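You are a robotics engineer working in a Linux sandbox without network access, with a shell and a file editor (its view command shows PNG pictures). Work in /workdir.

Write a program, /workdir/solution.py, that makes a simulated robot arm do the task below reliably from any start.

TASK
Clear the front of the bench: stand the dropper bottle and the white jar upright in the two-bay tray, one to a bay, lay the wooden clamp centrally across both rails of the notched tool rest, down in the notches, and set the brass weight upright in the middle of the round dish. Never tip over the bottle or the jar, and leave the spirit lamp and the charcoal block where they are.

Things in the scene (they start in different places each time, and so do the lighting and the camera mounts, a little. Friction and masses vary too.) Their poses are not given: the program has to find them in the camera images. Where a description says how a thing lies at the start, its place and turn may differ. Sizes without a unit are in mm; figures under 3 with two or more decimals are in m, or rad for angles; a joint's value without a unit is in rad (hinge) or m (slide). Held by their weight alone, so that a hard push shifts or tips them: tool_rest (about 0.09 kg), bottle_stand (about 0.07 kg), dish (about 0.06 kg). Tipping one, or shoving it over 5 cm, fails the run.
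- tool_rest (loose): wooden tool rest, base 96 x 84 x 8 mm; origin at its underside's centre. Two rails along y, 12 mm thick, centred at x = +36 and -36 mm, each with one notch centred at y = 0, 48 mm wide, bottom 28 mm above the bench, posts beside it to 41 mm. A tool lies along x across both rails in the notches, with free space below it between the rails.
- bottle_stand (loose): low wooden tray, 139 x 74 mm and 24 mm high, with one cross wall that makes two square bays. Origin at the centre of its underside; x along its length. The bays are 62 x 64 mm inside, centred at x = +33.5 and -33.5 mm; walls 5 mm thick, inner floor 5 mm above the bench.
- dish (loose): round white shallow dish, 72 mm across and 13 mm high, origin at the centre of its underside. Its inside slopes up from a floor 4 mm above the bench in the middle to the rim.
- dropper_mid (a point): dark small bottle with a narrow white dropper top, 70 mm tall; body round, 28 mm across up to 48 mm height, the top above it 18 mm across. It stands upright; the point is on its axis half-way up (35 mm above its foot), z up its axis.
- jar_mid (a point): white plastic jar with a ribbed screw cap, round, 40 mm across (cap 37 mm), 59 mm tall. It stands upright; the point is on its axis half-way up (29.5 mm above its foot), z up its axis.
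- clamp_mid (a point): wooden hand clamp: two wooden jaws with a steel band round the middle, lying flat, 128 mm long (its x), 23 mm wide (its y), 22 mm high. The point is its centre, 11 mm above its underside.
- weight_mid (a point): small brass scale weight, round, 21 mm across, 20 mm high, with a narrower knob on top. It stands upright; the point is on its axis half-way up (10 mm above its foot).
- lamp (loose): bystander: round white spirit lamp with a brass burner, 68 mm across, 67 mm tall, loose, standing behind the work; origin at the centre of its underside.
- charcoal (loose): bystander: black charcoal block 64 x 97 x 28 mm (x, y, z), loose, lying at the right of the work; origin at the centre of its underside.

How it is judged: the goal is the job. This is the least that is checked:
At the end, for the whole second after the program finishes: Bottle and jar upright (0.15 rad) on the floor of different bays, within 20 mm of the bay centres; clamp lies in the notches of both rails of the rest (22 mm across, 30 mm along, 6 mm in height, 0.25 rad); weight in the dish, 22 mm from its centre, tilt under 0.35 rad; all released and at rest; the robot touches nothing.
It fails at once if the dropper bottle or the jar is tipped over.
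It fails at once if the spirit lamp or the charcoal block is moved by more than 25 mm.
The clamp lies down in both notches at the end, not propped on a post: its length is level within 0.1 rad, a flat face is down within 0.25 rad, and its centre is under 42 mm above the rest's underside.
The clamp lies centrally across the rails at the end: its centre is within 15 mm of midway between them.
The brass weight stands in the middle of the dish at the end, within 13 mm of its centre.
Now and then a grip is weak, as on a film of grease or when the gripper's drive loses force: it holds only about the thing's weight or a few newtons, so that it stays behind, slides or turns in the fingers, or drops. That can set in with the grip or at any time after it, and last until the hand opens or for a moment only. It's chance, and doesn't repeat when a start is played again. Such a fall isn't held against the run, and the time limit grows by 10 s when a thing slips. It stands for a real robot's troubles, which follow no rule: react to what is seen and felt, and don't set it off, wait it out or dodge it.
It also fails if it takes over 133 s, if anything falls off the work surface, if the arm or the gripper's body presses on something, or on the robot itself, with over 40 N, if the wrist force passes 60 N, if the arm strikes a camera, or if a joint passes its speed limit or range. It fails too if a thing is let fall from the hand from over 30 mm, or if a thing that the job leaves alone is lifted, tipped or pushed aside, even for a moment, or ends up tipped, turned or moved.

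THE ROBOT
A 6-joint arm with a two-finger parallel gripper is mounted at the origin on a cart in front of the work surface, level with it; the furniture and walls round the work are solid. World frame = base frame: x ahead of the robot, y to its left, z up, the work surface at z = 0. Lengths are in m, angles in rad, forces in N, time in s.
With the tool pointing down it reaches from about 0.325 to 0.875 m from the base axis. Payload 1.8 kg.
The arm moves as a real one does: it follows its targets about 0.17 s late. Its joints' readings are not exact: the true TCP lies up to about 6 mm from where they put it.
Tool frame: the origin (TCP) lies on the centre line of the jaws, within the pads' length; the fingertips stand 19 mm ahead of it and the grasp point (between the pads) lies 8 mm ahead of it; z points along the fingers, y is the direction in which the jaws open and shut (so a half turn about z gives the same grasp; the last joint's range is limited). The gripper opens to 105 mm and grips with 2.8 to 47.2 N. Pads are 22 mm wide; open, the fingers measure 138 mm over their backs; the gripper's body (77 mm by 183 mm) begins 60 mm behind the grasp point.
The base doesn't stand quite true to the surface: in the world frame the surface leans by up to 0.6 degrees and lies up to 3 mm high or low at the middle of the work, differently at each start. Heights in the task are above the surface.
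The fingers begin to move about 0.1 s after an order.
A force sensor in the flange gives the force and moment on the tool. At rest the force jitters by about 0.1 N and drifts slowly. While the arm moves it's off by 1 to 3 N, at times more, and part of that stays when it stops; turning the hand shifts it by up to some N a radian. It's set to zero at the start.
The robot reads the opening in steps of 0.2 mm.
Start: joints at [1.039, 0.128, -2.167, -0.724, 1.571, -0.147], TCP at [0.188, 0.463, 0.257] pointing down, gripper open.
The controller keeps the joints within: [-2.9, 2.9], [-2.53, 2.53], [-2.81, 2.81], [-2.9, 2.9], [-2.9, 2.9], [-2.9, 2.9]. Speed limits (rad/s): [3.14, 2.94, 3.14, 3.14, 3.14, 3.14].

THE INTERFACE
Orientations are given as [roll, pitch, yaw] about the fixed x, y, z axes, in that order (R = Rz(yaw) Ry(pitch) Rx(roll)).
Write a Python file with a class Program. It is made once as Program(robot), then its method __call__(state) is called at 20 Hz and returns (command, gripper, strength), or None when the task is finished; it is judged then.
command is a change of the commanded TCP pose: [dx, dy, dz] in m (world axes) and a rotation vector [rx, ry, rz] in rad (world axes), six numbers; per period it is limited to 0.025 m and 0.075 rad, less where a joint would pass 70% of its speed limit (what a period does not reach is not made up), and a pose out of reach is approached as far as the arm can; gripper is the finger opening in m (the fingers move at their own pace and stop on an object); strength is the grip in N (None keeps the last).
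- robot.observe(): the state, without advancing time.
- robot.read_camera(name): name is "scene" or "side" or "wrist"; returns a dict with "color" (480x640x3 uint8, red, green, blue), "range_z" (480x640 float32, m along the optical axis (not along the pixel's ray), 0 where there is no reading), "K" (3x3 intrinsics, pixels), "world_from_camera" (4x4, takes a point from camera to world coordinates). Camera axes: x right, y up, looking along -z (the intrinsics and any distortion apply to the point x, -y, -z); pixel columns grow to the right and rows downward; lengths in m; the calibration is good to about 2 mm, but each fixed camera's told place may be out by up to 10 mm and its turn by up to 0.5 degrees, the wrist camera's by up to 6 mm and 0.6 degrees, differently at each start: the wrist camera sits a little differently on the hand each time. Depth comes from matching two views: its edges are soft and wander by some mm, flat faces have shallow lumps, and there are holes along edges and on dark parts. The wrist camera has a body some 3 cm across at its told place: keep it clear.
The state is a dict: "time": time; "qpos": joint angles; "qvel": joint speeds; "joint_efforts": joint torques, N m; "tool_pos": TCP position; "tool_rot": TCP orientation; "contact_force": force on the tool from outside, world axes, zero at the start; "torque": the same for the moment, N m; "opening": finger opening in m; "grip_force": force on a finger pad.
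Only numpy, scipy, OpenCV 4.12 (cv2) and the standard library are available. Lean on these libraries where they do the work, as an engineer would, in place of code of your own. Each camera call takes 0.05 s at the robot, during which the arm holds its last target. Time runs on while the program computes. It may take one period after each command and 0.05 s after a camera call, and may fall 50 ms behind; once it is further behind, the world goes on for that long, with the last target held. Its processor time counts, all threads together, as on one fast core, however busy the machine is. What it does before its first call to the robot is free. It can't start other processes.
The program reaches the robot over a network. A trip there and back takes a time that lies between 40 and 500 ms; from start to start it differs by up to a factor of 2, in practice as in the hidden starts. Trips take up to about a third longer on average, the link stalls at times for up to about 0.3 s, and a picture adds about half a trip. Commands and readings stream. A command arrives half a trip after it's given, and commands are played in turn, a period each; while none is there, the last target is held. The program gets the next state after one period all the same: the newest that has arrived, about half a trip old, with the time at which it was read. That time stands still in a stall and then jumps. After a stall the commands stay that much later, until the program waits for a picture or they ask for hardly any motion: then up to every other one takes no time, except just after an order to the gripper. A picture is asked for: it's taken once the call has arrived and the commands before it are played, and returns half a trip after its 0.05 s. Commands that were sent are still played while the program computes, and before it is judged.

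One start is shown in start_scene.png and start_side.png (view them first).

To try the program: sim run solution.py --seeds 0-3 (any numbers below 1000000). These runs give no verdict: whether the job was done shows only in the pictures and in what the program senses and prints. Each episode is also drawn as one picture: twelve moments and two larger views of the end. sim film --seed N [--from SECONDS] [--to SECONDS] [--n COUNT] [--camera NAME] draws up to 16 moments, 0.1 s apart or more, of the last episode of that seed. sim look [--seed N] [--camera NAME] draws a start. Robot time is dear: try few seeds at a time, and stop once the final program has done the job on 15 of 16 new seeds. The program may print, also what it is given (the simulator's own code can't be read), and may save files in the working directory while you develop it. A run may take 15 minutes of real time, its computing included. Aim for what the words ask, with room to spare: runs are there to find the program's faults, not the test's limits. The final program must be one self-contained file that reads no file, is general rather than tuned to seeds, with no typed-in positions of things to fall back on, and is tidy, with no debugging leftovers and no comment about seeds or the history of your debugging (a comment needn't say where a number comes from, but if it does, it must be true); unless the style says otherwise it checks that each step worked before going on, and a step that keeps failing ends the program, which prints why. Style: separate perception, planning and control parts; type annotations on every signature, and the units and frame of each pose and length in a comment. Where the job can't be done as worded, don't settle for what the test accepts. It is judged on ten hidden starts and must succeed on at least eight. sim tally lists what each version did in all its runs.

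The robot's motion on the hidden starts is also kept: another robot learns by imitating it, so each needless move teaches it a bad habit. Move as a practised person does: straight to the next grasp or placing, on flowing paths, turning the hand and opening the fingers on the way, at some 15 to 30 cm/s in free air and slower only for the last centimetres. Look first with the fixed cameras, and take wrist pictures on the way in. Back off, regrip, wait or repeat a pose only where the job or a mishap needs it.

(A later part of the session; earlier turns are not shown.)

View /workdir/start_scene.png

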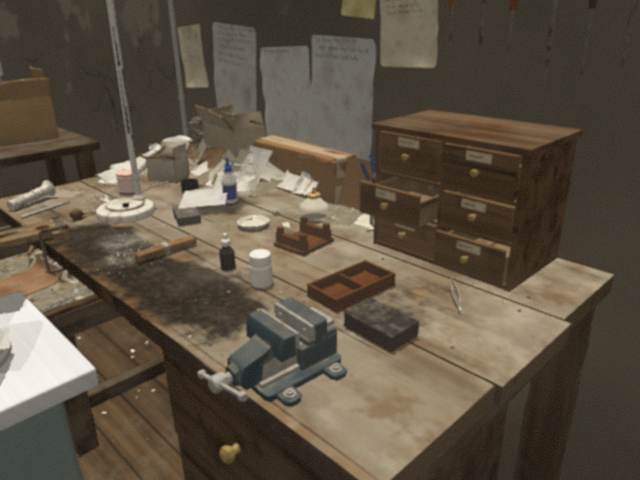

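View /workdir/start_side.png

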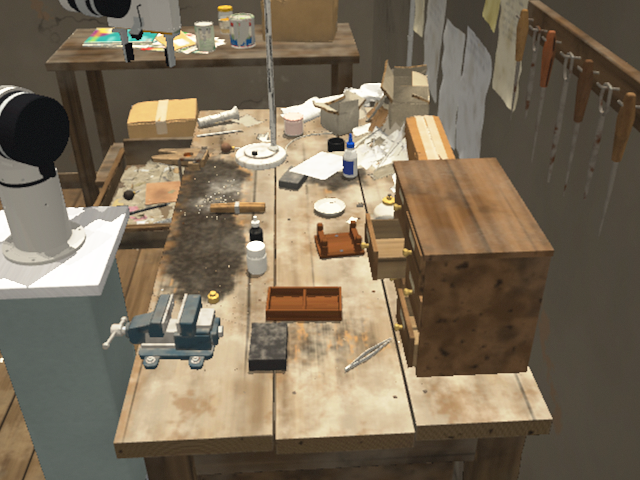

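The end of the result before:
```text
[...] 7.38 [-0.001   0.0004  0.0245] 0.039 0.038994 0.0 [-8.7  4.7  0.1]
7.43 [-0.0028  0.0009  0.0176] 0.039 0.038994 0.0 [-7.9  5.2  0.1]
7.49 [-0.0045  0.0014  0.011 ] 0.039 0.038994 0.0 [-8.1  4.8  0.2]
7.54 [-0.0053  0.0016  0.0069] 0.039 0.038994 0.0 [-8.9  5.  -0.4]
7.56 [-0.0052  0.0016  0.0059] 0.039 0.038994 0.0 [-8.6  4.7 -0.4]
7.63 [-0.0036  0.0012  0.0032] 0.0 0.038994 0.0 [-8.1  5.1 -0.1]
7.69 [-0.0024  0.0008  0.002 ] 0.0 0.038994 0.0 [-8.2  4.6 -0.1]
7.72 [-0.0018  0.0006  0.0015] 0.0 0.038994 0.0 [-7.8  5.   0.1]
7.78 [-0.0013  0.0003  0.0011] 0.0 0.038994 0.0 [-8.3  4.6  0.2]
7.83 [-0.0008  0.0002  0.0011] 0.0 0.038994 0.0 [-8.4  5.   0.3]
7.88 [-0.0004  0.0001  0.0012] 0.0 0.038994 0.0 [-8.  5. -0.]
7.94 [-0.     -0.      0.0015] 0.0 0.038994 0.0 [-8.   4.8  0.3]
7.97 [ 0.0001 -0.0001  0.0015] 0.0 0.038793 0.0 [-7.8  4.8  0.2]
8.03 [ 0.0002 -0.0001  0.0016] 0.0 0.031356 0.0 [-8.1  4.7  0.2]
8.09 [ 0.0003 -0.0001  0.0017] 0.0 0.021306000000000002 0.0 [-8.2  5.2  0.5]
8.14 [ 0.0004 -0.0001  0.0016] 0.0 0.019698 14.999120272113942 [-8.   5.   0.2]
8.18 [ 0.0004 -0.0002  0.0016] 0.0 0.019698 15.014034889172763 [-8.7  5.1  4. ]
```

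```bash
cd /workdir; cat > p6.py <<'E'
from ed import *
rep("from scipy.optimize","from scipy.ndimage import gaussian_filter1d\nfrom scipy.optimize")
rep("REGION_HIGH = np.array([0.82, 0.42, 0.50])","REGION_HIGH = np.array([0.82, 0.42, 0.30])")
between("def hand_boxes","def hand_matrix",'''def hand_boxes(opening: float) -> Array:
    """Fingers, body, wrist camera and wrist as boxes, with the space they sweep from above; m, hand frame."""
    inner, outer = opening / 2, opening / 2 + 0.0165
    return np.array([[-PAD_HALF_WIDTH, PAD_HALF_WIDTH, inner, outer, FINGERTIP_Z, HAND_TOP_Z],
                     [-PAD_HALF_WIDTH, PAD_HALF_WIDTH, -outer, -inner, FINGERTIP_Z, HAND_TOP_Z],
                     [-0.039, 0.039, -0.092, 0.092, 0.052, HAND_TOP_Z],
                     [0.030, 0.099, -0.028, 0.012, 0.116, HAND_TOP_Z],
                     [-0.055, 0.055, -0.055, 0.055, 0.150, HAND_TOP_Z]])


''')
rep("FULL_OPENING = 0.105\n",'''HAND_TOP_Z = 0.27
FULL_OPENING = 0.105

# The arm, in m.
SHOULDER_Z = 0.277  # world frame
UPPER_ARM = 0.3937
FOREARM = 0.3212
WRIST_LINK = 0.2038  # from the fourth joint's axis to the sixth's
WRIST_OFFSET = 0.0731  # of that link, to the left of the base axis
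HAND_LENGTH = 0.1972  # from that link to the TCP

# The desk lamp is part of the furniture. Its head hangs at elbow height, above what the fixed cameras
# show; these corners of its underside (m, world frame) were surveyed with the wrist camera.
LAMP_HEAD = np.array([[0.328, 0.096, 0.586], [0.384, 0.152, 0.586], [0.161, 0.372, 0.586], [0.105, 0.320, 0.586]])
''')
rep('''"""Its bounding box, open upwards; m, hand frame."""''','''"""Its bounding box, with the space it sweeps from above; m, hand frame."""''')
rep("low[Z], 1])","low[Z], HAND_TOP_Z])")
# perception
between("def camera_points","def levelling",'''def nearest_depth(depth: Array) -> Array:
    """The least reading in m among each pixel's neighbours."""
    return cv2.erode(np.where(depth > 0, depth, np.float32(9)), np.ones((5, 5), np.uint8))


def camera_points(picture: dict[str, Any], stride: int) -> tuple[Array, Array]:
    """Every `stride`-th pixel as a point (m, camera frame), and which are clear of depth edges."""
    depth, intrinsics = picture["range_z"], picture["K"].astype(np.float32)
    jump = cv2.dilate(depth, np.ones((5, 5), np.uint8)) - nearest_depth(depth)
    depth, jump = depth[::stride, ::stride], jump[::stride, ::stride]
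    rows, columns = (np.arange(n, dtype=np.float32) * stride for n in depth.shape)
    points = np.stack([(columns - intrinsics[0, 2]) / intrinsics[0, 0] * depth,
                       (intrinsics[1, 2] - rows[:, None]) / intrinsics[1, 1] * depth, -depth], -1)
    return points.reshape(-1, 3), ((depth > 0) & (jump < 0.045 * depth)).ravel()


''')
rep('''self.depth, self.intrinsics = picture["range_z"], picture["K"]''','''self.depth, self.intrinsics = picture["range_z"], picture["K"]
        self.nearest = nearest_depth(self.depth)''')
between("        above = np.flatnonzero(points[:, Z] > 0.003)","        self.points = points[others]",'''        above = np.flatnonzero(points[:, Z] > 0.003)
        local = self.in_hand_frame(points[above]).T
        from_hand = np.ones(len(points))
        from_hand[above] = np.minimum.reduce([box_distance(*local, box) for box in hand_boxes(state["opening"])])
        others = from_hand > margin
''')
rep("        self.classes = {","        self.fringe = from_hand[others] < margin + 0.012  # could be a blurred edge of the hand\n        self.classes = {")
rep('''def depth_beyond(self, points: Array) -> Array:
        """How far in m the picture sees past each point (bench frame); NaN where it can't tell."""''','''def depth_beyond(self, points: Array, depths: Array) -> Array:
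        """How far in m a depth image of this view sees past each point (bench frame); NaN if unknown."""''')
rep("np.where(inside, self.depth[rows","np.where(inside, depths[rows")
rep("np.where(read > 0, read - depth, np.nan)","np.where((read > 0) & (read < 9), read - depth, np.nan)")
between("        beyond = self.depth_beyond(points[facing])","    def confirms",'''        seen = np.abs(self.depth_beyond(points[facing], self.depth)) < 0.004
        return float(seen.mean()), float(np.mean(self.depth_beyond(points[facing], self.nearest) > 0.005))

''')
between("        points = view.points[view.solid & (view.points[:, Z] > 0.008)]","    def obstacles",'''        points = view.points[view.solid & ~view.fringe & (view.points[:, Z] > 0.008)].astype(np.float32)
        if load is not None:
            points = points[load.shape.distance(to_local(load.pose, view.in_hand_frame(points))) > 0.015]
        kept = ~(view.depth_beyond(self.clutter, view.nearest) > 0.004) | (not clear_stale)
        tops = highest_points(np.vstack([self.clutter[kept], highest_points(points, 3 if clear_stale else 1)]), 1)
        self.clutter = tops[self.unexplained(tops, 0.008)]

''')
rep("class Scene:",'''def highest_points(points: Array, rank: int) -> Array:
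    """The `rank`-th highest point in each cell of the bench that has that many; m, bench frame."""
    cells = ((points[:, :2] - REGION_LOW[:2]) / CLUTTER_CELL).astype(int) @ [1000, 1]
    order = np.argsort(cells - points[:, Z].astype(float))
    _, first, counts = np.unique(cells[order], return_index=True, return_counts=True)
    return points[order[first[counts >= rank] + rank - 1]]


class Scene:''')
between("WANTED_CLEARANCE = 0.018","# ======================================================================================\n# Control",'''WANTED_CLEARANCE = 0.018  # m round the arm, the hand and its load
LEAST_CLEARANCE = 0.002  # m
APPROACH_GAPS = (0.009, 0.005)  # m between each pad and an item on the way in: with room, and without
RELEASE_GAP = 0.004  # m that each finger opens to let go
TIP_HEIGHT = 0.004  # m: the least height of the fingertips over what an item rests on
RELEASE_HEIGHT = 0.0005  # m above its seat at which an item is let go
MAX_PITCH = 0.85  # rad of the hand
MAX_CARRY_TILT = 0.35  # rad of the bottle or the jar in the hand
MAX_TWIST = 2.3  # rad of the hand's yaw from the base joint's
NEAREST_PASS = 0.39  # m from the base axis to the TCP on its way

# To pass under the lamp's head, the upper arm must lean out at least this far (rad) at these angles
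# of the base joint (rad). The head ends near the second angle; the ramp makes the way in smooth.
DUCK_SWINGS = (-0.62, -0.29)
DUCK_LEANS = (0.35, 0.915)
LAMP_POINTS = np.vstack([np.linspace(corner, following, 30) + [0, 0, height] for height in (0.0, 0.015, 0.03)
                         for corner, following in zip(LAMP_HEAD, np.roll(LAMP_HEAD, 1, axis=0))])

PERIOD = 0.05  # s between commands
SPEED = 0.30  # m/s in free air
CLOSE_SPEED = 0.035  # m/s at the end of a way in
ACCELERATION = 0.8  # m/s^2
TURN_RADIUS = 0.25  # m of travel that count as much as one radian of turn
CORNER = 0.012  # m: the scale on which a path's corners are rounded
PATH_STEP = 0.002  # m between a path's poses


class Posture:
    """How the arm stands for hand poses (..., 5). Its points are (out, up) in m, in the arm's plane."""

    def __init__(self, hands: Array) -> None:
        axis = rotation(hands)[..., Z]
        x, y, z = np.moveaxis(hands[..., :3] + HAND_LENGTH * axis, -1, 0)
        radius = np.maximum(np.hypot(x, y), 2 * WRIST_OFFSET)
        self.swing = np.arctan2(y, x) - np.arcsin(WRIST_OFFSET / radius)  # rad, the base joint
        slope = np.arctan2(axis[..., X] * np.cos(self.swing) + axis[..., Y] * np.sin(self.swing), axis[..., Z])
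        self.hand_root = np.stack([np.sqrt(radius ** 2 - WRIST_OFFSET ** 2), z], -1)
        self.wrist = self.hand_root + WRIST_LINK * np.stack([-np.cos(slope), np.sin(slope)], -1)
        out, up = self.wrist[..., 0], self.wrist[..., 1] - SHOULDER_Z
        span = np.hypot(out, up)
        cosine = (UPPER_ARM ** 2 + span ** 2 - FOREARM ** 2) / (2 * UPPER_ARM * span)
        self.lean = np.arctan2(out, up) - np.arccos(np.clip(cosine, -1, 1))  # rad, the upper arm from upright
        self.elbow = UPPER_ARM * np.stack([np.sin(self.lean), np.cos(self.lean)], -1) + [0, SHOULDER_Z]
        self.possible = ((out > 0.125) & (span > 0.142) & (span < 0.68) & (np.abs(hands[..., PITCH]) <= MAX_PITCH)
                         & (np.abs(hands[..., YAW] - self.swing) < MAX_TWIST))
        self.lean_lacking = np.interp(self.swing, DUCK_SWINGS, DUCK_LEANS) - self.lean  # rad, to pass the lamp

    def clearance(self, centres: Array, left: tuple[float, float], points: Array) -> Array:
        """Least distance in m from points (bench frame) to a joint housing in each of n postures.

        The housing is a drum about `centres` (n, 2) that spans `left` m to the left of the arm's plane.
        """
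        radius = 0.05
        x, y, z = points[(points[:, Z] > centres[:, 1].min() - radius - 2 * WANTED_CLEARANCE)
                         & (points[:, X] < centres[:, 0].max() + 0.2)].T
        cos, sin = np.cos(self.swing)[:, None], np.sin(self.swing)[:, None]
        across = np.hypot(x * cos + y * sin - centres[:, :1], z - centres[:, 1:]) - radius
        along = np.abs(y * cos - x * sin - np.mean(left)) - np.ptp(left) / 2
        return np.hypot(np.maximum(across, 0), np.maximum(along, 0)).min(1, initial=2 * WANTED_CLEARANCE)


def ducking_pitch(hands: Array) -> Array:
    """The change of pitch in rad (zero or less) that brings the elbow under the lamp, for poses (n, 5)."""
    changes = np.arange(25) * -0.05
    trials = np.repeat(hands[:, None], len(changes), axis=1)
    trials[..., PITCH] += changes
    lacking = np.minimum.accumulate(Posture(trials).lean_lacking, axis=1)
    return np.array([np.interp(0, -row, changes) if row[0] > 0 else 0.0 for row in lacking])


def ducked(hands: Array) -> Array:
    """Hand poses (n, 5), leant towards the base as far as the lamp demands."""
    return hands + ducking_pitch(hands)[:, None] * np.eye(5)[PITCH]


def clearances(hands: Array, boxes: Array, obstacles: Array) -> Array:
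    """Distance in m to the obstacles from each box (hand frame) and the arm's housings: (poses, parts)."""
    cap = 2 * WANTED_CLEARANCE
    radius = 0.13 + 0.1 * np.abs(hands[:, PITCH]).max()
    low, high = hands[:, :3].min(0) - [radius, radius, 0.11], hands[:, :3].max(0) + [radius, radius, 1]
    local = to_local(hands.astype(np.float32), obstacles[within(obstacles, low, high)])
    x, y, z = np.ascontiguousarray(np.moveaxis(local, -1, 0))
    result = np.full((len(hands), len(boxes)), cap)
    for column, box in enumerate(boxes):
        close = np.nonzero((z > box[4] - cap) & (x > box[0] - cap) & (x < box[1] + cap)
                           & (y > box[2] - cap) & (y < box[3] + cap))
        np.minimum.at(result[:, column], close[0], box_distance(x[close], y[close], z[close], box))
    arm = Posture(hands)
    return np.c_[result, arm.clearance(arm.wrist, (-0.09, 0.125), obstacles),
                 arm.clearance(0.6 * arm.wrist + 0.4 * arm.hand_root, (0.025, 0.12), obstacles),
                 arm.clearance(arm.elbow, (-0.09, 0.165), LAMP_POINTS) - 0.005]


@dataclass(frozen=True)
class Choice:
    """A pose for the hand at an item or a seat, and how poor it is."""

    hand: Pose  # bench frame
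    opening: float  # m
    cost: float


def choose(hands: Sequence[Pose], now: Pose, openings: Sequence[float], obstacles: Array) -> Choice | None:
    """The hand pose and opening with the best mix of room round them and little motion from `now`."""
    poses = np.array(hands).reshape(-1, 5)
    poses = poses[Posture(poses).possible & (Posture(raised(poses, 0.015)).lean_lacking < 0)]
    above = ducked(raised(poses, 0.06))
    poses, above = poses[Posture(above).possible], above[Posture(above).possible]
    if not len(poses):
        return None
    travel = np.linalg.norm(poses[:, :2] - now[:2], axis=1)
    turn = np.abs(poses[:, YAW] - now[YAW])
    motion = (travel + 0.02 * turn + 0.08 * np.maximum(turn - travel / TURN_RADIUS, 0)
              + 0.05 * np.maximum(np.abs(poses[:, YAW]) - 0.4, 0) + 0.1 * np.abs(poses[:, PITCH])
              + 0.3 * np.maximum(np.abs(above[:, PITCH]) - 0.45, 0))
    best = None
    for narrowed, opening in enumerate(openings):
        room = clearances(poses, hand_boxes(opening), obstacles)
        costs = motion + 0.2 * narrowed + 0.6 * (np.maximum(1 - room / WANTED_CLEARANCE, 0) ** 2).sum(1)
        costs[room.min(1) < LEAST_CLEARANCE] = np.inf
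        index = np.argmin(costs)
        if costs[index] < (best.cost if best else np.inf):
            best = Choice(poses[index], opening, float(costs[index]))
        if best and room[index].min() > WANTED_CLEARANCE / 2:
            break
    return best


def any_yaw(now: Pose) -> Array:
    """Yaws in rad over a good half turn, the present one among them if it is in that range."""
    return wrapped(now[YAW], np.pi / 12) + np.arange(-7, 8) * np.pi / 12


def lowest_tip(hand: Pose) -> float:
    """Height in m of the fingertips' lowest corner, bench frame."""
    return hand[Z] + FINGERTIP_Z * np.cos(hand[PITCH]) - PAD_HALF_WIDTH * abs(np.sin(hand[PITCH]))


def extent(shape: Shape, pose: Pose) -> tuple[float, float]:
    """Heights in m of a thing's lowest and highest point, bench frame."""
    heights = to_parent(pose, shape.samples)[:, Z]
    return float(heights.min()), float(heights.max())


def grasp_poses(item: Shape, pose: Pose, lean: float, now: Pose) -> list[Pose]:
    """Hand poses (bench frame) round the item that will be pitched by `lean` rad once it is level."""
    if item.round and not pose[PITCH]:
        angles = [(yaw, lean) for yaw in any_yaw(now)]
    else:
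        angles = [(wrapped(pose[YAW]) + k * np.pi, pose[PITCH] * (-1) ** k + lean) for k in (-1, 0, 1)]
    floor = max(extent(item, pose)[0], 0.0)
    tips = ERRANDS[item].tips - item.half[Z]  # m, thing frame
    grip = to_parent(pose, np.array([0, 0, tips - lowest_tip(np.array([0, 0, -GRASP_Z * np.cos(lean), 0, lean]))]))
    hands = [np.r_[to_parent(np.r_[grip, yaw, pitch], np.array([0, 0, -GRASP_Z])), yaw, pitch] for yaw, pitch in angles]
    return [raised(hand, max(floor + TIP_HEIGHT - lowest_tip(hand), 0)) for hand in hands]


def load_after_grasp(item: Shape, pose: Pose, hand: Pose) -> Load:
    """Where an item at `pose` ends up in the hand at `hand` (both bench frame) as the jaws shut."""
    x, _, z = to_local(hand, pose[None, :3])[0]
    pitch = pose[PITCH] * np.sign(np.cos(pose[YAW] - hand[YAW])) - hand[PITCH]
    return Load(item, np.array([x, 0.0, z, 0.0, pitch]))


def placing_poses(load: Load, seat: Pose, tilt: float, now: Pose) -> list[Pose]:
    """Hand poses (bench frame) that put the load on the seat, `tilt` rad short of level."""
    pitch = tilt - load.pose[PITCH]
    floor = seat[Z] - load.shape.half[Z]
    centre = seat[:3] + [0, 0, RELEASE_HEIGHT + abs(tilt) * min(load.shape.half[X], 0.042)]
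    yaws = any_yaw(now) if load.shape.round else wrapped(seat[YAW]) + np.arange(-1, 2) * np.pi
    hands = [np.r_[to_parent(np.r_[centre, yaw, pitch], -load.pose[:3]), yaw, pitch] for yaw in yaws]
    return [raised(hand, max(floor + 0.002 - lowest_tip(hand), 0)) for hand in hands]


def plan_placing(scene: Scene, load: Load, now: Pose, obstacles: Array,
                 tilts: Sequence[float] = (0.0,)) -> Choice | None:
    """The best hand pose for letting go of the load: the far seat first, and the first tilt that works."""
    seats = sorted(scene.free_seats(load.shape), key=lambda seat: -np.hypot(seat[X], seat[Y]))
    opening = 2 * (load.shape.half[Y] + RELEASE_GAP)
    choices = (choose(placing_poses(load, seat, tilt, now), now, [opening], obstacles) for tilt in tilts for seat in seats)
    return next(filter(None, choices), None)


def plan_grasp(scene: Scene, item: Shape, now: Pose, leans: Sequence[float] | None = None) -> Choice | None:
    """The best grasp of an item from which it can also be put in its place, if there is one."""
    pose, obstacles = scene.poses[item], scene.obstacles(but=item)
    if leans is None and abs(pose[PITCH]) < 0.05:
        leans = (0.0, -0.12, -0.22, -0.32, -0.42)
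    elif leans is None:
        leans = sorted(spread(0.8, 17), key=abs)
    openings = [2 * (item.half[Y] + gap) for gap in APPROACH_GAPS]
    best, best_total = None, np.inf
    for lean in leans:
        grasp = choose(grasp_poses(item, pose, lean, now), now, openings, obstacles)
        placing = grasp and plan_placing(scene, load_after_grasp(item, pose, grasp.hand), grasp.hand, obstacles)
        if placing and grasp.cost + placing.cost >= best_total:
            break
        if placing:
            best, best_total = grasp, grasp.cost + placing.cost
    return best


def smooth_path(corners: Sequence[Pose], duck: bool = True) -> Array:
    """Poses (bench frame) along a polyline with its corners rounded, the hand pitching evenly on the
    way and, if `duck`, further where the lamp demands."""
    corners = np.array(corners)
    along = np.r_[0, np.cumsum(np.linalg.norm(np.diff(corners[:, :3], axis=0), axis=1) + 1e-9)]
    share = np.linspace(0, 1, max(int(along[-1] / PATH_STEP), 12))
    path = np.stack([np.interp(share * along[-1], along, column) for column in corners.T], -1)
    path[:, PITCH] = corners[0, PITCH] + (corners[-1, PITCH] - corners[0, PITCH]) * share ** 2 * (3 - 2 * share)
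    radius = np.hypot(path[:, X], path[:, Y])
    path[:, :2] *= np.maximum(min(NEAREST_PASS, radius[0], radius[-1]) / radius, 1)[:, None]
    if duck:
        path[1:-1] = ducked(path[1:-1])
    sigma = min(CORNER / PATH_STEP, len(path) / 8)
    pad = int(4 * sigma) + 1
    padded = np.pad(path, ((pad, pad), (0, 0)), "reflect", reflect_type="odd")
    return gaussian_filter1d(padded, sigma, axis=0)[pad:-pad]


def plan_hover(goal: Pose, height: float, boxes: Array, obstacles: Array) -> Pose:
    """The lowest pose at least `height` m over the goal that has room all round."""
    poses = ducked(np.array([raised(goal, height + extra) for extra in np.arange(6) * 0.01]))
    room = np.minimum(clearances(poses, boxes, obstacles).min(1), 0.8 * WANTED_CLEARANCE)
    return poses[np.argmax(room - ~Posture(poses).possible)]


def plan_route(start: Pose, goal: Pose, rise: float, boxes: Array, obstacles: Array,
               load: Load | None = None) -> Array | None:
    """The shortest clear arch from start to goal that begins with a lift of `rise` m, if there is one."""
    chord = goal - start
    length = np.hypot(chord[X], chord[Y])
    sideways = np.array([-chord[Y], chord[X], 0, 0, 0]) / (length + 1e-6)
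    duck = Posture(start).lean_lacking < 0.1  # otherwise the elbow is still drawn back behind the lamp
    most_tilt = np.inf
    if load is not None and load.shape in (BOTTLE, JAR):
        most_tilt = max(MAX_CARRY_TILT, *(abs(end[PITCH] + load.pose[PITCH]) + 0.1 for end in (start, goal)))
    arches = itertools.product((0.0, 0.015, 0.03, 0.05, 0.075, 0.11), (0.0, -0.04, 0.04, -0.08, 0.08))
    best, best_lack = None, WANTED_CLEARANCE / 2
    for extra, bow in sorted(arches, key=lambda arch: arch[0] + 0.8 * abs(arch[1])):
        first = raised(start, rise + (CORNER if rise else 0) + 0.6 * extra)
        middle = [raised(first + share * (goal - first) + bow * sideways, 0.05 * length + extra * weight)
                  for share, weight in ((0.3, 0.6), (0.75, 0.9))]
        path = smooth_path([start, first, *middle, goal], duck)
        probes = path[np.linspace(min(int(rise / PATH_STEP), len(path) - 1), len(path) - 1, 24).astype(int)]
        arm = Posture(probes)
        if (not arm.possible.all() or (duck and arm.lean_lacking.max() > 0.03)
                or (load is not None and np.abs(probes[:, PITCH] + load.pose[PITCH]).max() > most_tilt)):
            continue
        room = clearances(probes, boxes, obstacles)
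        # Near its ends a path cannot have more room than they have.
        allowed = [room[end] + 0.2 * np.linalg.norm(probes[:, :2] - probes[end, :2], axis=1)[:, None] for end in (0, -1)]
        lack = (np.minimum(np.minimum(*allowed), WANTED_CLEARANCE) - room).max()
        if lack < best_lack:
            best, best_lack = path, lack
        if lack < 0.003:
            break
    return best


def plan_way_in(start: Pose, goal: Pose, straight: float, boxes: Array, obstacles: Array) -> Array | None:
    """The path from a hover down to the goal, its last `straight` m vertical, if there is one."""
    if np.hypot(*(goal - start)[:2]) < 0.03 and abs((goal - start)[YAW]) < 0.3:
        return smooth_path([start, raised(goal, min(straight, 0.7 * (start - goal)[Z])), goal])
    over = plan_route(start, plan_hover(goal, straight + 0.015, boxes, obstacles), 0.0, boxes, obstacles)
    return None if over is None else np.vstack([over, smooth_path([over[-1], goal])[1:]])


def rise_needed(scene: Scene, hand: Pose) -> float:
    """How far in m the open hand must go straight up to be clear of an item between the fingers."""
    tops = [extent(shape, pose)[1] for shape, pose in scene.poses.items()
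            if shape in ERRANDS and np.hypot(*(pose - hand)[:2]) < 0.04]
    return max([top + 0.008 - lowest_tip(hand) for top in tops] + [0.0])


def plan_next(scene: Scene, items: Iterable[Shape], now: Pose) -> tuple[Shape, Choice, Array] | None:
    """The item that is handiest to take next, its grasp, and the path to a hover over it."""
    grasps = {item: plan_grasp(scene, item, now) for item in items
              if item in scene.poses and ERRANDS[item].fixture in scene.poses}
    obstacles = scene.obstacles()
    # Tall items go a little sooner, as they are in the way of the others.
    for item in sorted(filter(grasps.get, grasps), key=lambda item: grasps[item].cost - 2 * item.half[Z]):
        grasp, boxes = grasps[item], hand_boxes(grasps[item].opening)
        depth = extent(item, scene.poses[item])[1] - lowest_tip(grasp.hand)
        hover = plan_hover(grasp.hand, max(depth + 0.022, 0.05), boxes, obstacles)
        route = plan_route(now, hover, rise_needed(scene, now), boxes, obstacles)
        if route is not None:
            return item, grasp, route
    return None


def timed(path: Array, gentle_end: bool) -> Array:
    """One pose per period along a path, from rest to rest, within the speed and acceleration limits."""
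    scaled = path * [1, 1, 1, TURN_RADIUS, TURN_RADIUS]
    s = np.r_[0, np.cumsum(np.linalg.norm(np.diff(scaled, axis=0), axis=1) + 1e-7)]
    bend = np.linalg.norm(np.gradient(np.gradient(scaled, s, axis=0), s, axis=0), axis=1)
    limit = np.minimum(SPEED ** 2, 2 * ACCELERATION / (bend + 1e-6))  # speed squared
    if gentle_end:
        limit = np.minimum(limit, (CLOSE_SPEED + 4 * np.maximum(s[-1] - s - 0.003, 0)) ** 2)
    limit[[0, -1]] = 0
    ramp = 2 * ACCELERATION * s
    limit = np.minimum(np.minimum.accumulate(limit - ramp) + ramp,
                       np.minimum.accumulate((limit + ramp)[::-1])[::-1] - ramp)
    speed = np.sqrt(np.maximum(limit, 0))
    times = np.r_[0, np.cumsum(2 * np.diff(s) / (speed[1:] + speed[:-1] + 1e-6))]
    ticks = np.linspace(0, times[-1], int(np.ceil(times[-1] / PERIOD)) + 1)[1:]
    return np.stack([np.interp(ticks, times, column) for column in path.T], -1)


''')
between("    def _job(self)","    def _lost",'''    def _job(self) -> Steps:
        self.mount = WristMount(self.robot.read_camera("wrist"), self.arm.state)
        for view in self._look_with_fixed_cameras():
            self.scene.note_clutter(view, clear_stale=False)
        failures: Counter[str] = Counter()
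        while items := [item for item in ERRANDS if not self.scene.is_done(item)]:
            plan = plan_next(self.scene, items, self.arm.pose)
            task = f"moving the {plan[0].name}" if plan else f"finding a way to move the {items[0].name}"
            try:
                if plan is None:
                    yield from self._look_again(items, failures[task])
                else:
                    load = yield from self._pick(*plan)
                    yield from self._place(load)
            except Mishap as mishap:
                print(f"{self.arm.state['time']:.1f} s, {task}: {mishap}.")
                failures[task] += 1
                if failures[task] >= MAX_TRIES:
                    yield from self._withdraw()
                    raise GiveUp(f"{task} failed {MAX_TRIES} times, last because {mishap}") from mishap
        yield from self._withdraw()
        print(f"{self.arm.state['time']:.1f} s: all four things were seen in their places.")

''')
between("    def _rise_needed","    def _let_go",'''    def _withdraw(self) -> Steps:
        """Lift the hand clear of the work."""
        start = self.arm.pose
        goal = ducked(raised(start, rise_needed(self.scene, start) + 0.02)[None])[0]
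        if rise_needed(self.scene, start):
            yield from self.arm.follow(timed(smooth_path([start, goal]), gentle_end=False))

    def _look_again(self, items: Sequence[Shape], tries: int) -> Steps:
        """Search for what is missing or hemmed in: with the fixed cameras, then from above."""
        scene, arm = self.scene, self.arm
        if self._lost():
            self._look_with_fixed_cameras()
            if plan_next(scene, items, arm.pose):
                return
        middle = (WORK_LOW + WORK_HIGH) / 2
        spots = [arm.pose[:2], *(middle + [0, side] for side in (-0.14, 0.0, 0.14))]
        for spot in np.roll(spots, -tries, axis=0):
            rise = rise_needed(scene, arm.pose)
            route = plan_route(arm.pose, ducked(np.r_[spot, 0.16, 0, 0][None])[0], rise,
                               hand_boxes(FULL_OPENING), scene.obstacles())
            if route is not None:
                yield from arm.travel(route, FULL_OPENING, rise)
                self._update(self._wrist_view(), items)
                break
        if not plan_next(scene, items, arm.pose):
            lost = ", ".join(shape.name for shape in self._lost())
            raise Mishap(f"not found: {lost}" if lost else "there is no room for the hand")

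    def _pick(self, item: Shape, rough: Choice, route: Array) -> Steps:
        """Go to the item, measure it on the way in, and grip it; returns the load."""
        scene, arm = self.scene, self.arm
        yield from arm.travel(route, rough.opening, rise_needed(scene, arm.pose))
        view = self._wrist_view()
        self._update(view, [item])
        if item not in scene.exact or not view.confirms(item, scene.poses[item]):
            scene.forget(item)
            raise Mishap("it is not where it was expected")
        grasp = plan_grasp(scene, item, rough.hand)
        if grasp is None:
            raise Mishap("there is no room for the fingers")
        depth = extent(item, scene.poses[item])[1] - lowest_tip(grasp.hand)  # m of the item above the fingertips
        way_in = plan_way_in(arm.pose, grasp.hand, depth + 0.008, hand_boxes(grasp.opening), scene.obstacles())
        if way_in is None:
            raise Mishap("there is no clear way in")
        scene.moved.add(item)
        arm.opening = grasp.opening
        if not (yield from arm.descend(way_in)):
            raise Mishap("the hand met something on the way in")
        firm = yield from arm.close()
        if not firm or abs(arm.state["opening"] - 2 * item.half[Y]) > 0.008:
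            yield from arm.release(grasp.opening)
            yield from arm.wait(lambda: arm.state["opening"] > grasp.opening - 0.003, 1.0)
            raise Mishap("the fingers missed it" if firm else "the grip is weak")
        load = load_after_grasp(item, scene.poses[item], arm.measured())
        scene.forget(item)
        return load

    def _place(self, load: Load) -> Steps:
        """Carry the load to its fixture, measure both on the way in, set it down and check it."""
        scene, arm, item = self.scene, self.arm, load.shape
        fixture = ERRANDS[item].fixture
        depth = 2 * fixture.half[Z] - ERRANDS[item].floor  # m that the item goes down into the fixture
        rise = max(2 * item.half[Z] - ERRANDS[item].tips, 0.02)
        width = arm.state["opening"]

        def slipped() -> bool:
            return arm.state["opening"] < width - SLIP_TRAVEL

        for _ in range(MAX_TRIES):
            obstacles, boxes = scene.obstacles(), np.vstack([hand_boxes(width), load.box()])
            hover = plan_hover(self._placing(load).hand, max(depth + 0.022, 0.04), boxes, obstacles)
            route = plan_route(arm.pose, hover, rise, boxes, obstacles, load)
            if route is None:
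                raise GiveUp(f"there is no clear way to carry the {item.name}")
            arrived = yield from arm.travel(route, 0.0, 0.0, slipped)
            view = self._wrist_view()
            rise, width = 0.0, arm.state["opening"]
            load = locate_load(view, load) if width > 0.002 else None
            self._update(view, [fixture], load)
            if load is None:
                raise Mishap("it slipped out of the fingers")
            if arrived:
                break
        boxes = np.vstack([hand_boxes(width), load.box()])
        way_in = plan_way_in(arm.pose, self._placing(load).hand, depth + 0.008, boxes, scene.obstacles())
        if way_in is None:
            raise GiveUp(f"there is no clear way down for the {item.name}")
        yield from arm.descend(way_in, slipped)
        yield from self._let_go(load, width)
        if not scene.is_done(item):
            raise Mishap(f"it does not stand properly in the {fixture.name}")

    def _placing(self, load: Load) -> Choice:
        """The hand's pose for letting go of the load."""
        choice = ERRANDS[load.shape].fixture in self.scene.poses and plan_placing(
            self.scene, load, self.arm.pose, self.scene.obstacles(), (0.0, -0.06, -0.12, -0.2))
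        if not choice:
            raise GiveUp(f"there is no way to put the {load.shape.name} in its place")
        return choice

''')
save()
E
python3 p6.py; cat > t2.py <<'E'
# offline planner exercise on the coarse scenes
from t1 import *
from solution import *
sc=S.Scene()
def summ(r):
    a=Posture(r);return 'T %.1f zmax %.3f pitchmin %.2f lamp %.3f out %.3f'%(len(timed(r,False))*.05,r[:,2].max(),r[:,4].min(),a.clearance(a.elbow,(-.09,.165),LAMP_POINTS).min(),a.wrist[:,0].min())
files=sys.argv[1:] or range(12)
for i in files:
    d=load(i);vs=[S.View(d[n],d['state']) for n in('side','scene')]
    sc.poses={};sc.exact=set();sc.clutter=sc.clutter[:0];sc.search(vs,S.SHAPES)
    for v in vs: sc.note_clutter(v,clear_stale=False)
    now=np.array([.188,.463,.257,1.186,0]);items=list(ERRANDS);print('--',i)
    while items:
        t=time.process_time();p=plan_next(sc,items,now);t=time.process_time()-t
        if p is None: print('NO PLAN',[(k.name,sc.poses.get(k),plan_grasp(sc,k,now)) for k in items]);break
        it,g,r=p;items.remove(it);ld=load_after_grasp(it,sc.poses[it],g.hand);sc.forget(it);ob=sc.obstacles()
        t2=time.process_time();pl=plan_placing(sc,ld,g.hand,ob);bx=np.vstack([hand_boxes(2*it.half[1]),ld.box()]);fx=ERRANDS[it].fixture
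        hv=plan_hover(pl.hand,max(2*fx.half[2]-ERRANDS[it].floor+.022,.04),bx,ob);r2=plan_route(g.hand,hv,max(2*it.half[2]-ERRANDS[it].tips,.02),bx,ob,ld);t2=time.process_time()-t2
        print('%-6s %.2fs'%(it.name,t),g.hand,'%.3f c%.2f'%(g.opening,g.cost),summ(r),'\n       %.2fs'%t2,pl.hand,'      c%.2f'%pl.cost,summ(r2) if r2 is not None else 'NO ROUTE')
        sc.poses[it]=np.r_[to_parent(pl.hand,ld.pose[:3]),pl.hand[3],0];sc.exact.add(it);now=pl.hand
E
export OMP_NUM_THREADS=1 OPENBLAS_NUM_THREADS=1; python3 t2.py
```

```text
-- 0
bottle 0.07s [ 0.391 -0.156  0.047  1.186 -0.42 ] 0.046 c0.73 T 2.8 zmax 0.257 pitchmin -0.42 lamp 0.036 out 0.149 
       0.07s [ 0.599  0.119  0.052  0.924 -0.42 ]       c0.69 T 2.1 zmax 0.135 pitchmin -0.78 lamp 0.019 out 0.155
jar    0.19s [ 0.425 -0.238  0.046  0.139 -0.32 ] 0.057 c0.44 T 2.6 zmax 0.163 pitchmin -0.80 lamp 0.019 out 0.233 
       0.12s [ 0.532  0.113  0.052 -0.123 -0.32 ]       c0.86 T 1.9 zmax 0.125 pitchmin -0.47 lamp 0.019 out 0.167
clamp  0.15s [ 0.46   0.038  0.026 -0.131 -0.32 ] 0.033 c0.80 T 2.0 zmax 0.211 pitchmin -0.81 lamp 0.019 out 0.201 
       0.10s [ 0.59  -0.202  0.055 -0.131 -0.32 ]       c0.32 T 1.9 zmax 0.166 pitchmin -0.35 lamp 0.021 out 0.172
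NO PLAN [('weight', array([ 0.422, -0.017,  0.01 ,  0.   ,  0.   ]), None)]
-- 1
weight 0.13s [ 0.485 -0.063  0.026  0.401 -0.32 ] 0.039 c0.65 T 2.8 zmax 0.274 pitchmin -0.32 lamp 0.018 out 0.138 
       0.01s [ 0.652 -0.065  0.031 -1.432 -0.32 ]       c1.36 T 2.1 zmax 0.083 pitchmin -0.60 lamp 0.019 out 0.232
bottle 0.15s [ 0.465  0.024  0.046 -0.647 -0.32 ] 0.046 c0.27 T 2.0 zmax 0.141 pitchmin -0.79 lamp 0.019 out 0.202 
       0.14s [ 0.589 -0.251  0.052 -0.647 -0.32 ]       c0.66 T 2.2 zmax 0.166 pitchmin -0.55 lamp 0.019 out 0.167
jar    0.04s [ 0.417 -0.242  0.045 -0.647 -0.12 ] 0.057 c0.21 T 1.3 zmax 0.120 pitchmin -0.32 lamp 0.036 out 0.250 
       0.01s [ 0.524 -0.252  0.051 -1.17  -0.12 ]       c0.58 T 1.2 zmax 0.097 pitchmin -0.12 lamp 0.036 out 0.250
clamp  0.02s [ 0.455 -0.163  0.026  0.393 -0.32 ] 0.041 c0.33 T 2.0 zmax 0.103 pitchmin -0.32 lamp 0.036 out 0.233 
       0.16s [ 0.635  0.102  0.055  0.131 -0.32 ]       c0.38 T 1.9 zmax 0.168 pitchmin -0.69 lamp 0.019 out 0.233
-- 2
bottle 0.11s [ 0.45  -0.015  0.047  0.662 -0.42 ] 0.046 c0.61 T 2.7 zmax 0.316 pitchmin -0.43 lamp 0.023 out 0.133 
       0.01s [ 0.668  0.021  0.052  0.662 -0.42 ]       c0.61 T 1.5 zmax 0.136 pitchmin -0.70 lamp 0.020 out 0.186
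jar    0.07s [ 0.441  0.1    0.047  0.924 -0.42 ] 0.057 c0.33 T 1.6 zmax 0.155 pitchmin -0.77 lamp 0.019 out 0.164 
       0.11s [ 0.601  0.031  0.052  0.401 -0.42 ]       c0.71 T 1.7 zmax 0.131 pitchmin -0.59 lamp 0.019 out 0.178
NO PLAN [('clamp', array([ 0.407, -0.227,  0.011,  2.749,  0.   ]), None), ('weight', array([ 0.453, -0.157,  0.01 ,  0.   ,  0.   ]), None)]
-- 3
jar    0.07s [ 0.451 -0.064  0.046  0.924 -0.22 ] 0.057 c0.65 T 2.5 zmax 0.257 pitchmin -0.35 lamp 0.036 out 0.144 
       0.01s [ 0.594 -0.218  0.051  0.401 -0.22 ]       c0.70 T 1.5 zmax 0.103 pitchmin -0.30 lamp 0.036 out 0.224
clamp  0.05s [ 0.46  -0.128  0.026  0.262 -0.32 ] 0.041 c0.21 T 1.2 zmax 0.105 pitchmin -0.32 lamp 0.036 out 0.221 
       0.14s [ 0.615  0.092  0.055  0.    -0.32 ]       c0.33 T 2.2 zmax 0.190 pitchmin -0.75 lamp 0.019 out 0.220
bottle 0.18s [ 0.376 -0.194  0.046  0.785 -0.22 ] 0.046 c0.44 T 2.7 zmax 0.204 pitchmin -0.76 lamp 0.019 out 0.202 
       0.01s [ 0.528 -0.21   0.051  1.047 -0.22 ]       c0.54 T 1.2 zmax 0.107 pitchmin -0.22 lamp 0.036 out 0.202
NO PLAN [('weight', array([0.453, 0.043, 0.01 , 0.   , 0.   ]), None)]
-- 4
bottle 0.10s [ 0.455 -0.118  0.046  0.401 -0.32 ] 0.046 c0.71 T 2.8 zmax 0.257 pitchmin -0.32 lamp 0.036 out 0.139 
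       0.05s [ 0.649 -0.08   0.052 -0.647 -0.32 ]       c0.66 T 2.0 zmax 0.120 pitchmin -0.47 lamp 0.019 out 0.216
clamp  0.10s [ 0.393 -0.177  0.024  0.     0.   ] 0.041 c0.29 T 2.1 zmax 0.118 pitchmin -0.48 lamp 0.019 out 0.221 
       0.01s [ 0.568 -0.197  0.053 -0.131  0.   ]       c0.18 T 1.2 zmax 0.092 pitchmin 0.00 lamp 0.036 out 0.221
jar    0.17s [ 0.415  0.113  0.046 -0.131 -0.32 ] 0.057 c0.38 T 1.9 zmax 0.131 pitchmin -0.41 lamp 0.019 out 0.151 
       0.07s [ 0.583 -0.075  0.052  0.916 -0.32 ]       c0.71 T 2.1 zmax 0.121 pitchmin -0.40 lamp 0.028 out 0.140
NO PLAN [('weight', array([0.483, 0.048, 0.01 , 0.   , 0.   ]), None)]
-- 5
jar    0.12s [ 0.465 -0.053  0.046  0.401 -0.32 ] 0.057 c0.63 T 2.7 zmax 0.274 pitchmin -0.32 lamp 0.020 out 0.142 
       0.10s [ 0.613  0.097  0.052  0.401 -0.32 ]       c0.71 T 1.8 zmax 0.147 pitchmin -0.65 lamp 0.019 out 0.210
weight 0.17s [ 0.4    0.112  0.026  0.401 -0.32 ] 0.039 c0.25 T 2.2 zmax 0.183 pitchmin -0.76 lamp 0.019 out 0.152 
       0.01s [ 0.547 -0.23   0.031  1.448 -0.32 ]       c1.43 T 2.1 zmax 0.086 pitchmin -0.37 lamp 0.025 out 0.152
bottle 0.04s [ 0.431 -0.21   0.046  0.924 -0.32 ] 0.046 c0.19 T 1.2 zmax 0.120 pitchmin -0.32 lamp 0.036 out 0.262 
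       0.11s [ 0.547  0.106  0.052  0.401 -0.32 ]       c0.75 T 1.9 zmax 0.149 pitchmin -0.66 lamp 0.019 out 0.223
clamp  0.16s [ 0.459 -0.133  0.027  0.131 -0.42 ] 0.041 c0.68 T 2.1 zmax 0.192 pitchmin -0.78 lamp 0.019 out 0.207 
       0.12s [ 0.594 -0.022  0.055 -0.131 -0.42 ]       c0.25 T 2.0 zmax 0.192 pitchmin -0.67 lamp 0.019 out 0.206
-- 6
bottle 0.08s [ 0.42  -0.078  0.046  0.401 -0.32 ] 0.046 c0.64 T 2.6 zmax 0.257 pitchmin -0.32 lamp 0.027 out 0.148 
       0.01s [ 0.658 -0.038  0.052  0.401 -0.32 ]       c0.67 T 1.5 zmax 0.112 pitchmin -0.49 lamp 0.022 out 0.171
jar    0.05s [ 0.389 -0.183  0.047  0.139 -0.42 ] 0.057 c0.35 T 1.8 zmax 0.127 pitchmin -0.54 lamp 0.022 out 0.162 
       0.14s [ 0.591 -0.027  0.052 -0.385 -0.42 ]       c0.76 T 1.7 zmax 0.122 pitchmin -0.48 lamp 0.019 out 0.162
NO PLAN [('clamp', array([0.478, 0.133, 0.011, 0.   , 0.   ]), None), ('weight', array([ 0.463, -0.152,  0.01 ,  0.   ,  0.   ]), None)]
-- 7
jar    0.11s [ 0.444 -0.078  0.047  0.139 -0.42 ] 0.057 c0.66 T 3.1 zmax 0.316 pitchmin -0.42 lamp 0.020 out 0.153 
       0.03s [ 0.623  0.109  0.052 -0.647 -0.42 ]       c0.73 T 1.8 zmax 0.120 pitchmin -0.55 lamp 0.019 out 0.177
bottle 0.15s [ 0.455  0.08   0.047  0.662 -0.42 ] 0.046 c0.32 T 2.3 zmax 0.207 pitchmin -0.80 lamp 0.019 out 0.171 
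       0.01s [ 0.557  0.096  0.052  0.662 -0.42 ]       c0.55 T 1.0 zmax 0.133 pitchmin -0.63 lamp 0.019 out 0.189
weight 0.15s [ 0.405 -0.128  0.026  0.401 -0.32 ] 0.039 c0.31 T 2.4 zmax 0.193 pitchmin -0.83 lamp 0.019 out 0.172 
       0.01s [ 0.557 -0.085  0.031  1.448 -0.32 ]       c1.25 T 1.6 zmax 0.075 pitchmin -0.41 lamp 0.036 out 0.172
clamp  0.01s [ 0.441  0.038  0.026 -0.393 -0.22 ] 0.041 c0.59 T 2.1 zmax 0.097 pitchmin -0.40 lamp 0.019 out 0.186 
       0.17s [ 0.576 -0.242  0.054 -0.131 -0.22 ]       c0.34 T 1.8 zmax 0.130 pitchmin -0.36 lamp 0.019 out 0.183
-- 8
clamp  0.13s [ 0.427 -0.107  0.024  0.262  0.   ] 0.041 c0.93 T 2.8 zmax 0.257 pitchmin -0.05 lamp 0.036 out 0.171 
       0.01s [ 0.478 -0.217  0.053  0.131  0.   ]       c0.12 T 1.0 zmax 0.092 pitchmin 0.00 lamp 0.036 out 0.231
jar    0.07s [ 0.445 -0.032  0.046 -0.393 -0.32 ] 0.057 c0.29 T 1.4 zmax 0.108 pitchmin -0.34 lamp 0.019 out 0.185 
       0.12s [ 0.659  0.083  0.052 -0.654 -0.32 ]       c0.70 T 1.9 zmax 0.136 pitchmin -0.58 lamp 0.019 out 0.186
bottle 0.14s [ 0.431  0.044  0.046 -0.916 -0.32 ] 0.046 c0.33 T 1.9 zmax 0.168 pitchmin -0.76 lamp 0.019 out 0.185 
       0.09s [ 0.592  0.074  0.052 -0.393 -0.32 ]       c0.59 T 1.9 zmax 0.170 pitchmin -0.71 lamp 0.019 out 0.188
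weight 0.18s [ 0.381 -0.23   0.027  0.916 -0.42 ] 0.039 c1.43 T 2.9 zmax 0.202 pitchmin -0.78 lamp 0.019 out 0.234 
       0.06s [ 0.632 -0.039  0.032 -1.44  -0.42 ]       c1.59 T 3.0 zmax 0.143 pitchmin -0.71 lamp 0.019 out 0.209
-- 9
bottle 0.08s [ 0.415 -0.073  0.046  0.401 -0.32 ] 0.046 c0.63 T 2.6 zmax 0.257 pitchmin -0.32 lamp 0.024 out 0.146 
       0.01s [ 0.544 -0.205  0.052  0.924 -0.32 ]       c0.50 T 1.4 zmax 0.109 pitchmin -0.32 lamp 0.036 out 0.165
jar    0.04s [ 0.383 -0.207  0.044  0.401  0.   ] 0.057 c0.22 T 1.4 zmax 0.119 pitchmin -0.32 lamp 0.036 out 0.225 
       0.01s [ 0.479 -0.202  0.05   0.401  0.   ]       c0.59 T 1.0 zmax 0.095 pitchmin 0.00 lamp 0.036 out 0.225
clamp  0.03s [ 0.47   0.018  0.026 -0.131 -0.32 ] 0.041 c0.26 T 1.6 zmax 0.106 pitchmin -0.34 lamp 0.021 out 0.209 
       0.13s [ 0.56  -0.088  0.055  0.131 -0.32 ]       c0.19 T 1.7 zmax 0.156 pitchmin -0.40 lamp 0.019 out 0.175
NO PLAN [('weight', array([0.458, 0.102, 0.01 , 0.   , 0.   ]), None)]
-- 10
bottle 0.15s [ 0.444 -0.144  0.047  0.401 -0.42 ] 0.046 c0.72 T 2.9 zmax 0.277 pitchmin -0.42 lamp 0.036 out 0.129 
       0.01s [ 0.608  0.029  0.052 -0.647 -0.42 ]       c0.59 T 1.8 zmax 0.122 pitchmin -0.53 lamp 0.019 out 0.204
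weight 0.16s [ 0.419  0.034  0.027 -0.385 -0.42 ] 0.039 c0.24 T 1.8 zmax 0.117 pitchmin -0.54 lamp 0.019 out 0.155 
       0.01s [ 0.612 -0.069  0.032 -1.432 -0.42 ]       c1.39 T 1.7 zmax 0.079 pitchmin -0.62 lamp 0.019 out 0.155
jar    0.15s [ 0.456  0.106  0.046  0.662 -0.32 ] 0.057 c0.47 T 2.8 zmax 0.191 pitchmin -0.77 lamp 0.019 out 0.180 
       0.09s [ 0.542  0.018  0.052  0.139 -0.32 ]       c0.64 T 1.3 zmax 0.143 pitchmin -0.58 lamp 0.019 out 0.184
NO PLAN [('clamp', array([ 0.417, -0.082,  0.011,  0.131,  0.   ]), None)]
-- 11
clamp  0.13s [ 0.385 -0.172  0.026 -0.131 -0.32 ] 0.041 c1.10 T 3.1 zmax 0.257 pitchmin -0.32 lamp 0.017 out 0.146 
       0.01s [ 0.56  -0.052  0.055 -0.131 -0.32 ]       c0.26 T 1.3 zmax 0.133 pitchmin -0.52 lamp 0.022 out 0.159
jar    0.07s [ 0.471  0.049  0.046 -0.654 -0.32 ] 0.057 c0.24 T 1.3 zmax 0.132 pitchmin -0.57 lamp 0.019 out 0.195 
       0.16s [ 0.579 -0.253  0.052  0.654 -0.32 ]       c0.80 T 2.6 zmax 0.187 pitchmin -0.62 lamp 0.019 out 0.183
bottle 0.04s [ 0.471 -0.036  0.046 -0.654 -0.32 ] 0.046 c0.52 T 2.0 zmax 0.163 pitchmin -0.63 lamp 0.019 out 0.200 
       0.12s [ 0.512 -0.242  0.052 -0.654 -0.32 ]       c0.60 T 1.5 zmax 0.110 pitchmin -0.40 lamp 0.019 out 0.198
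NO PLAN [('weight', array([ 0.407, -0.122,  0.01 ,  0.   ,  0.   ]), None)]
```

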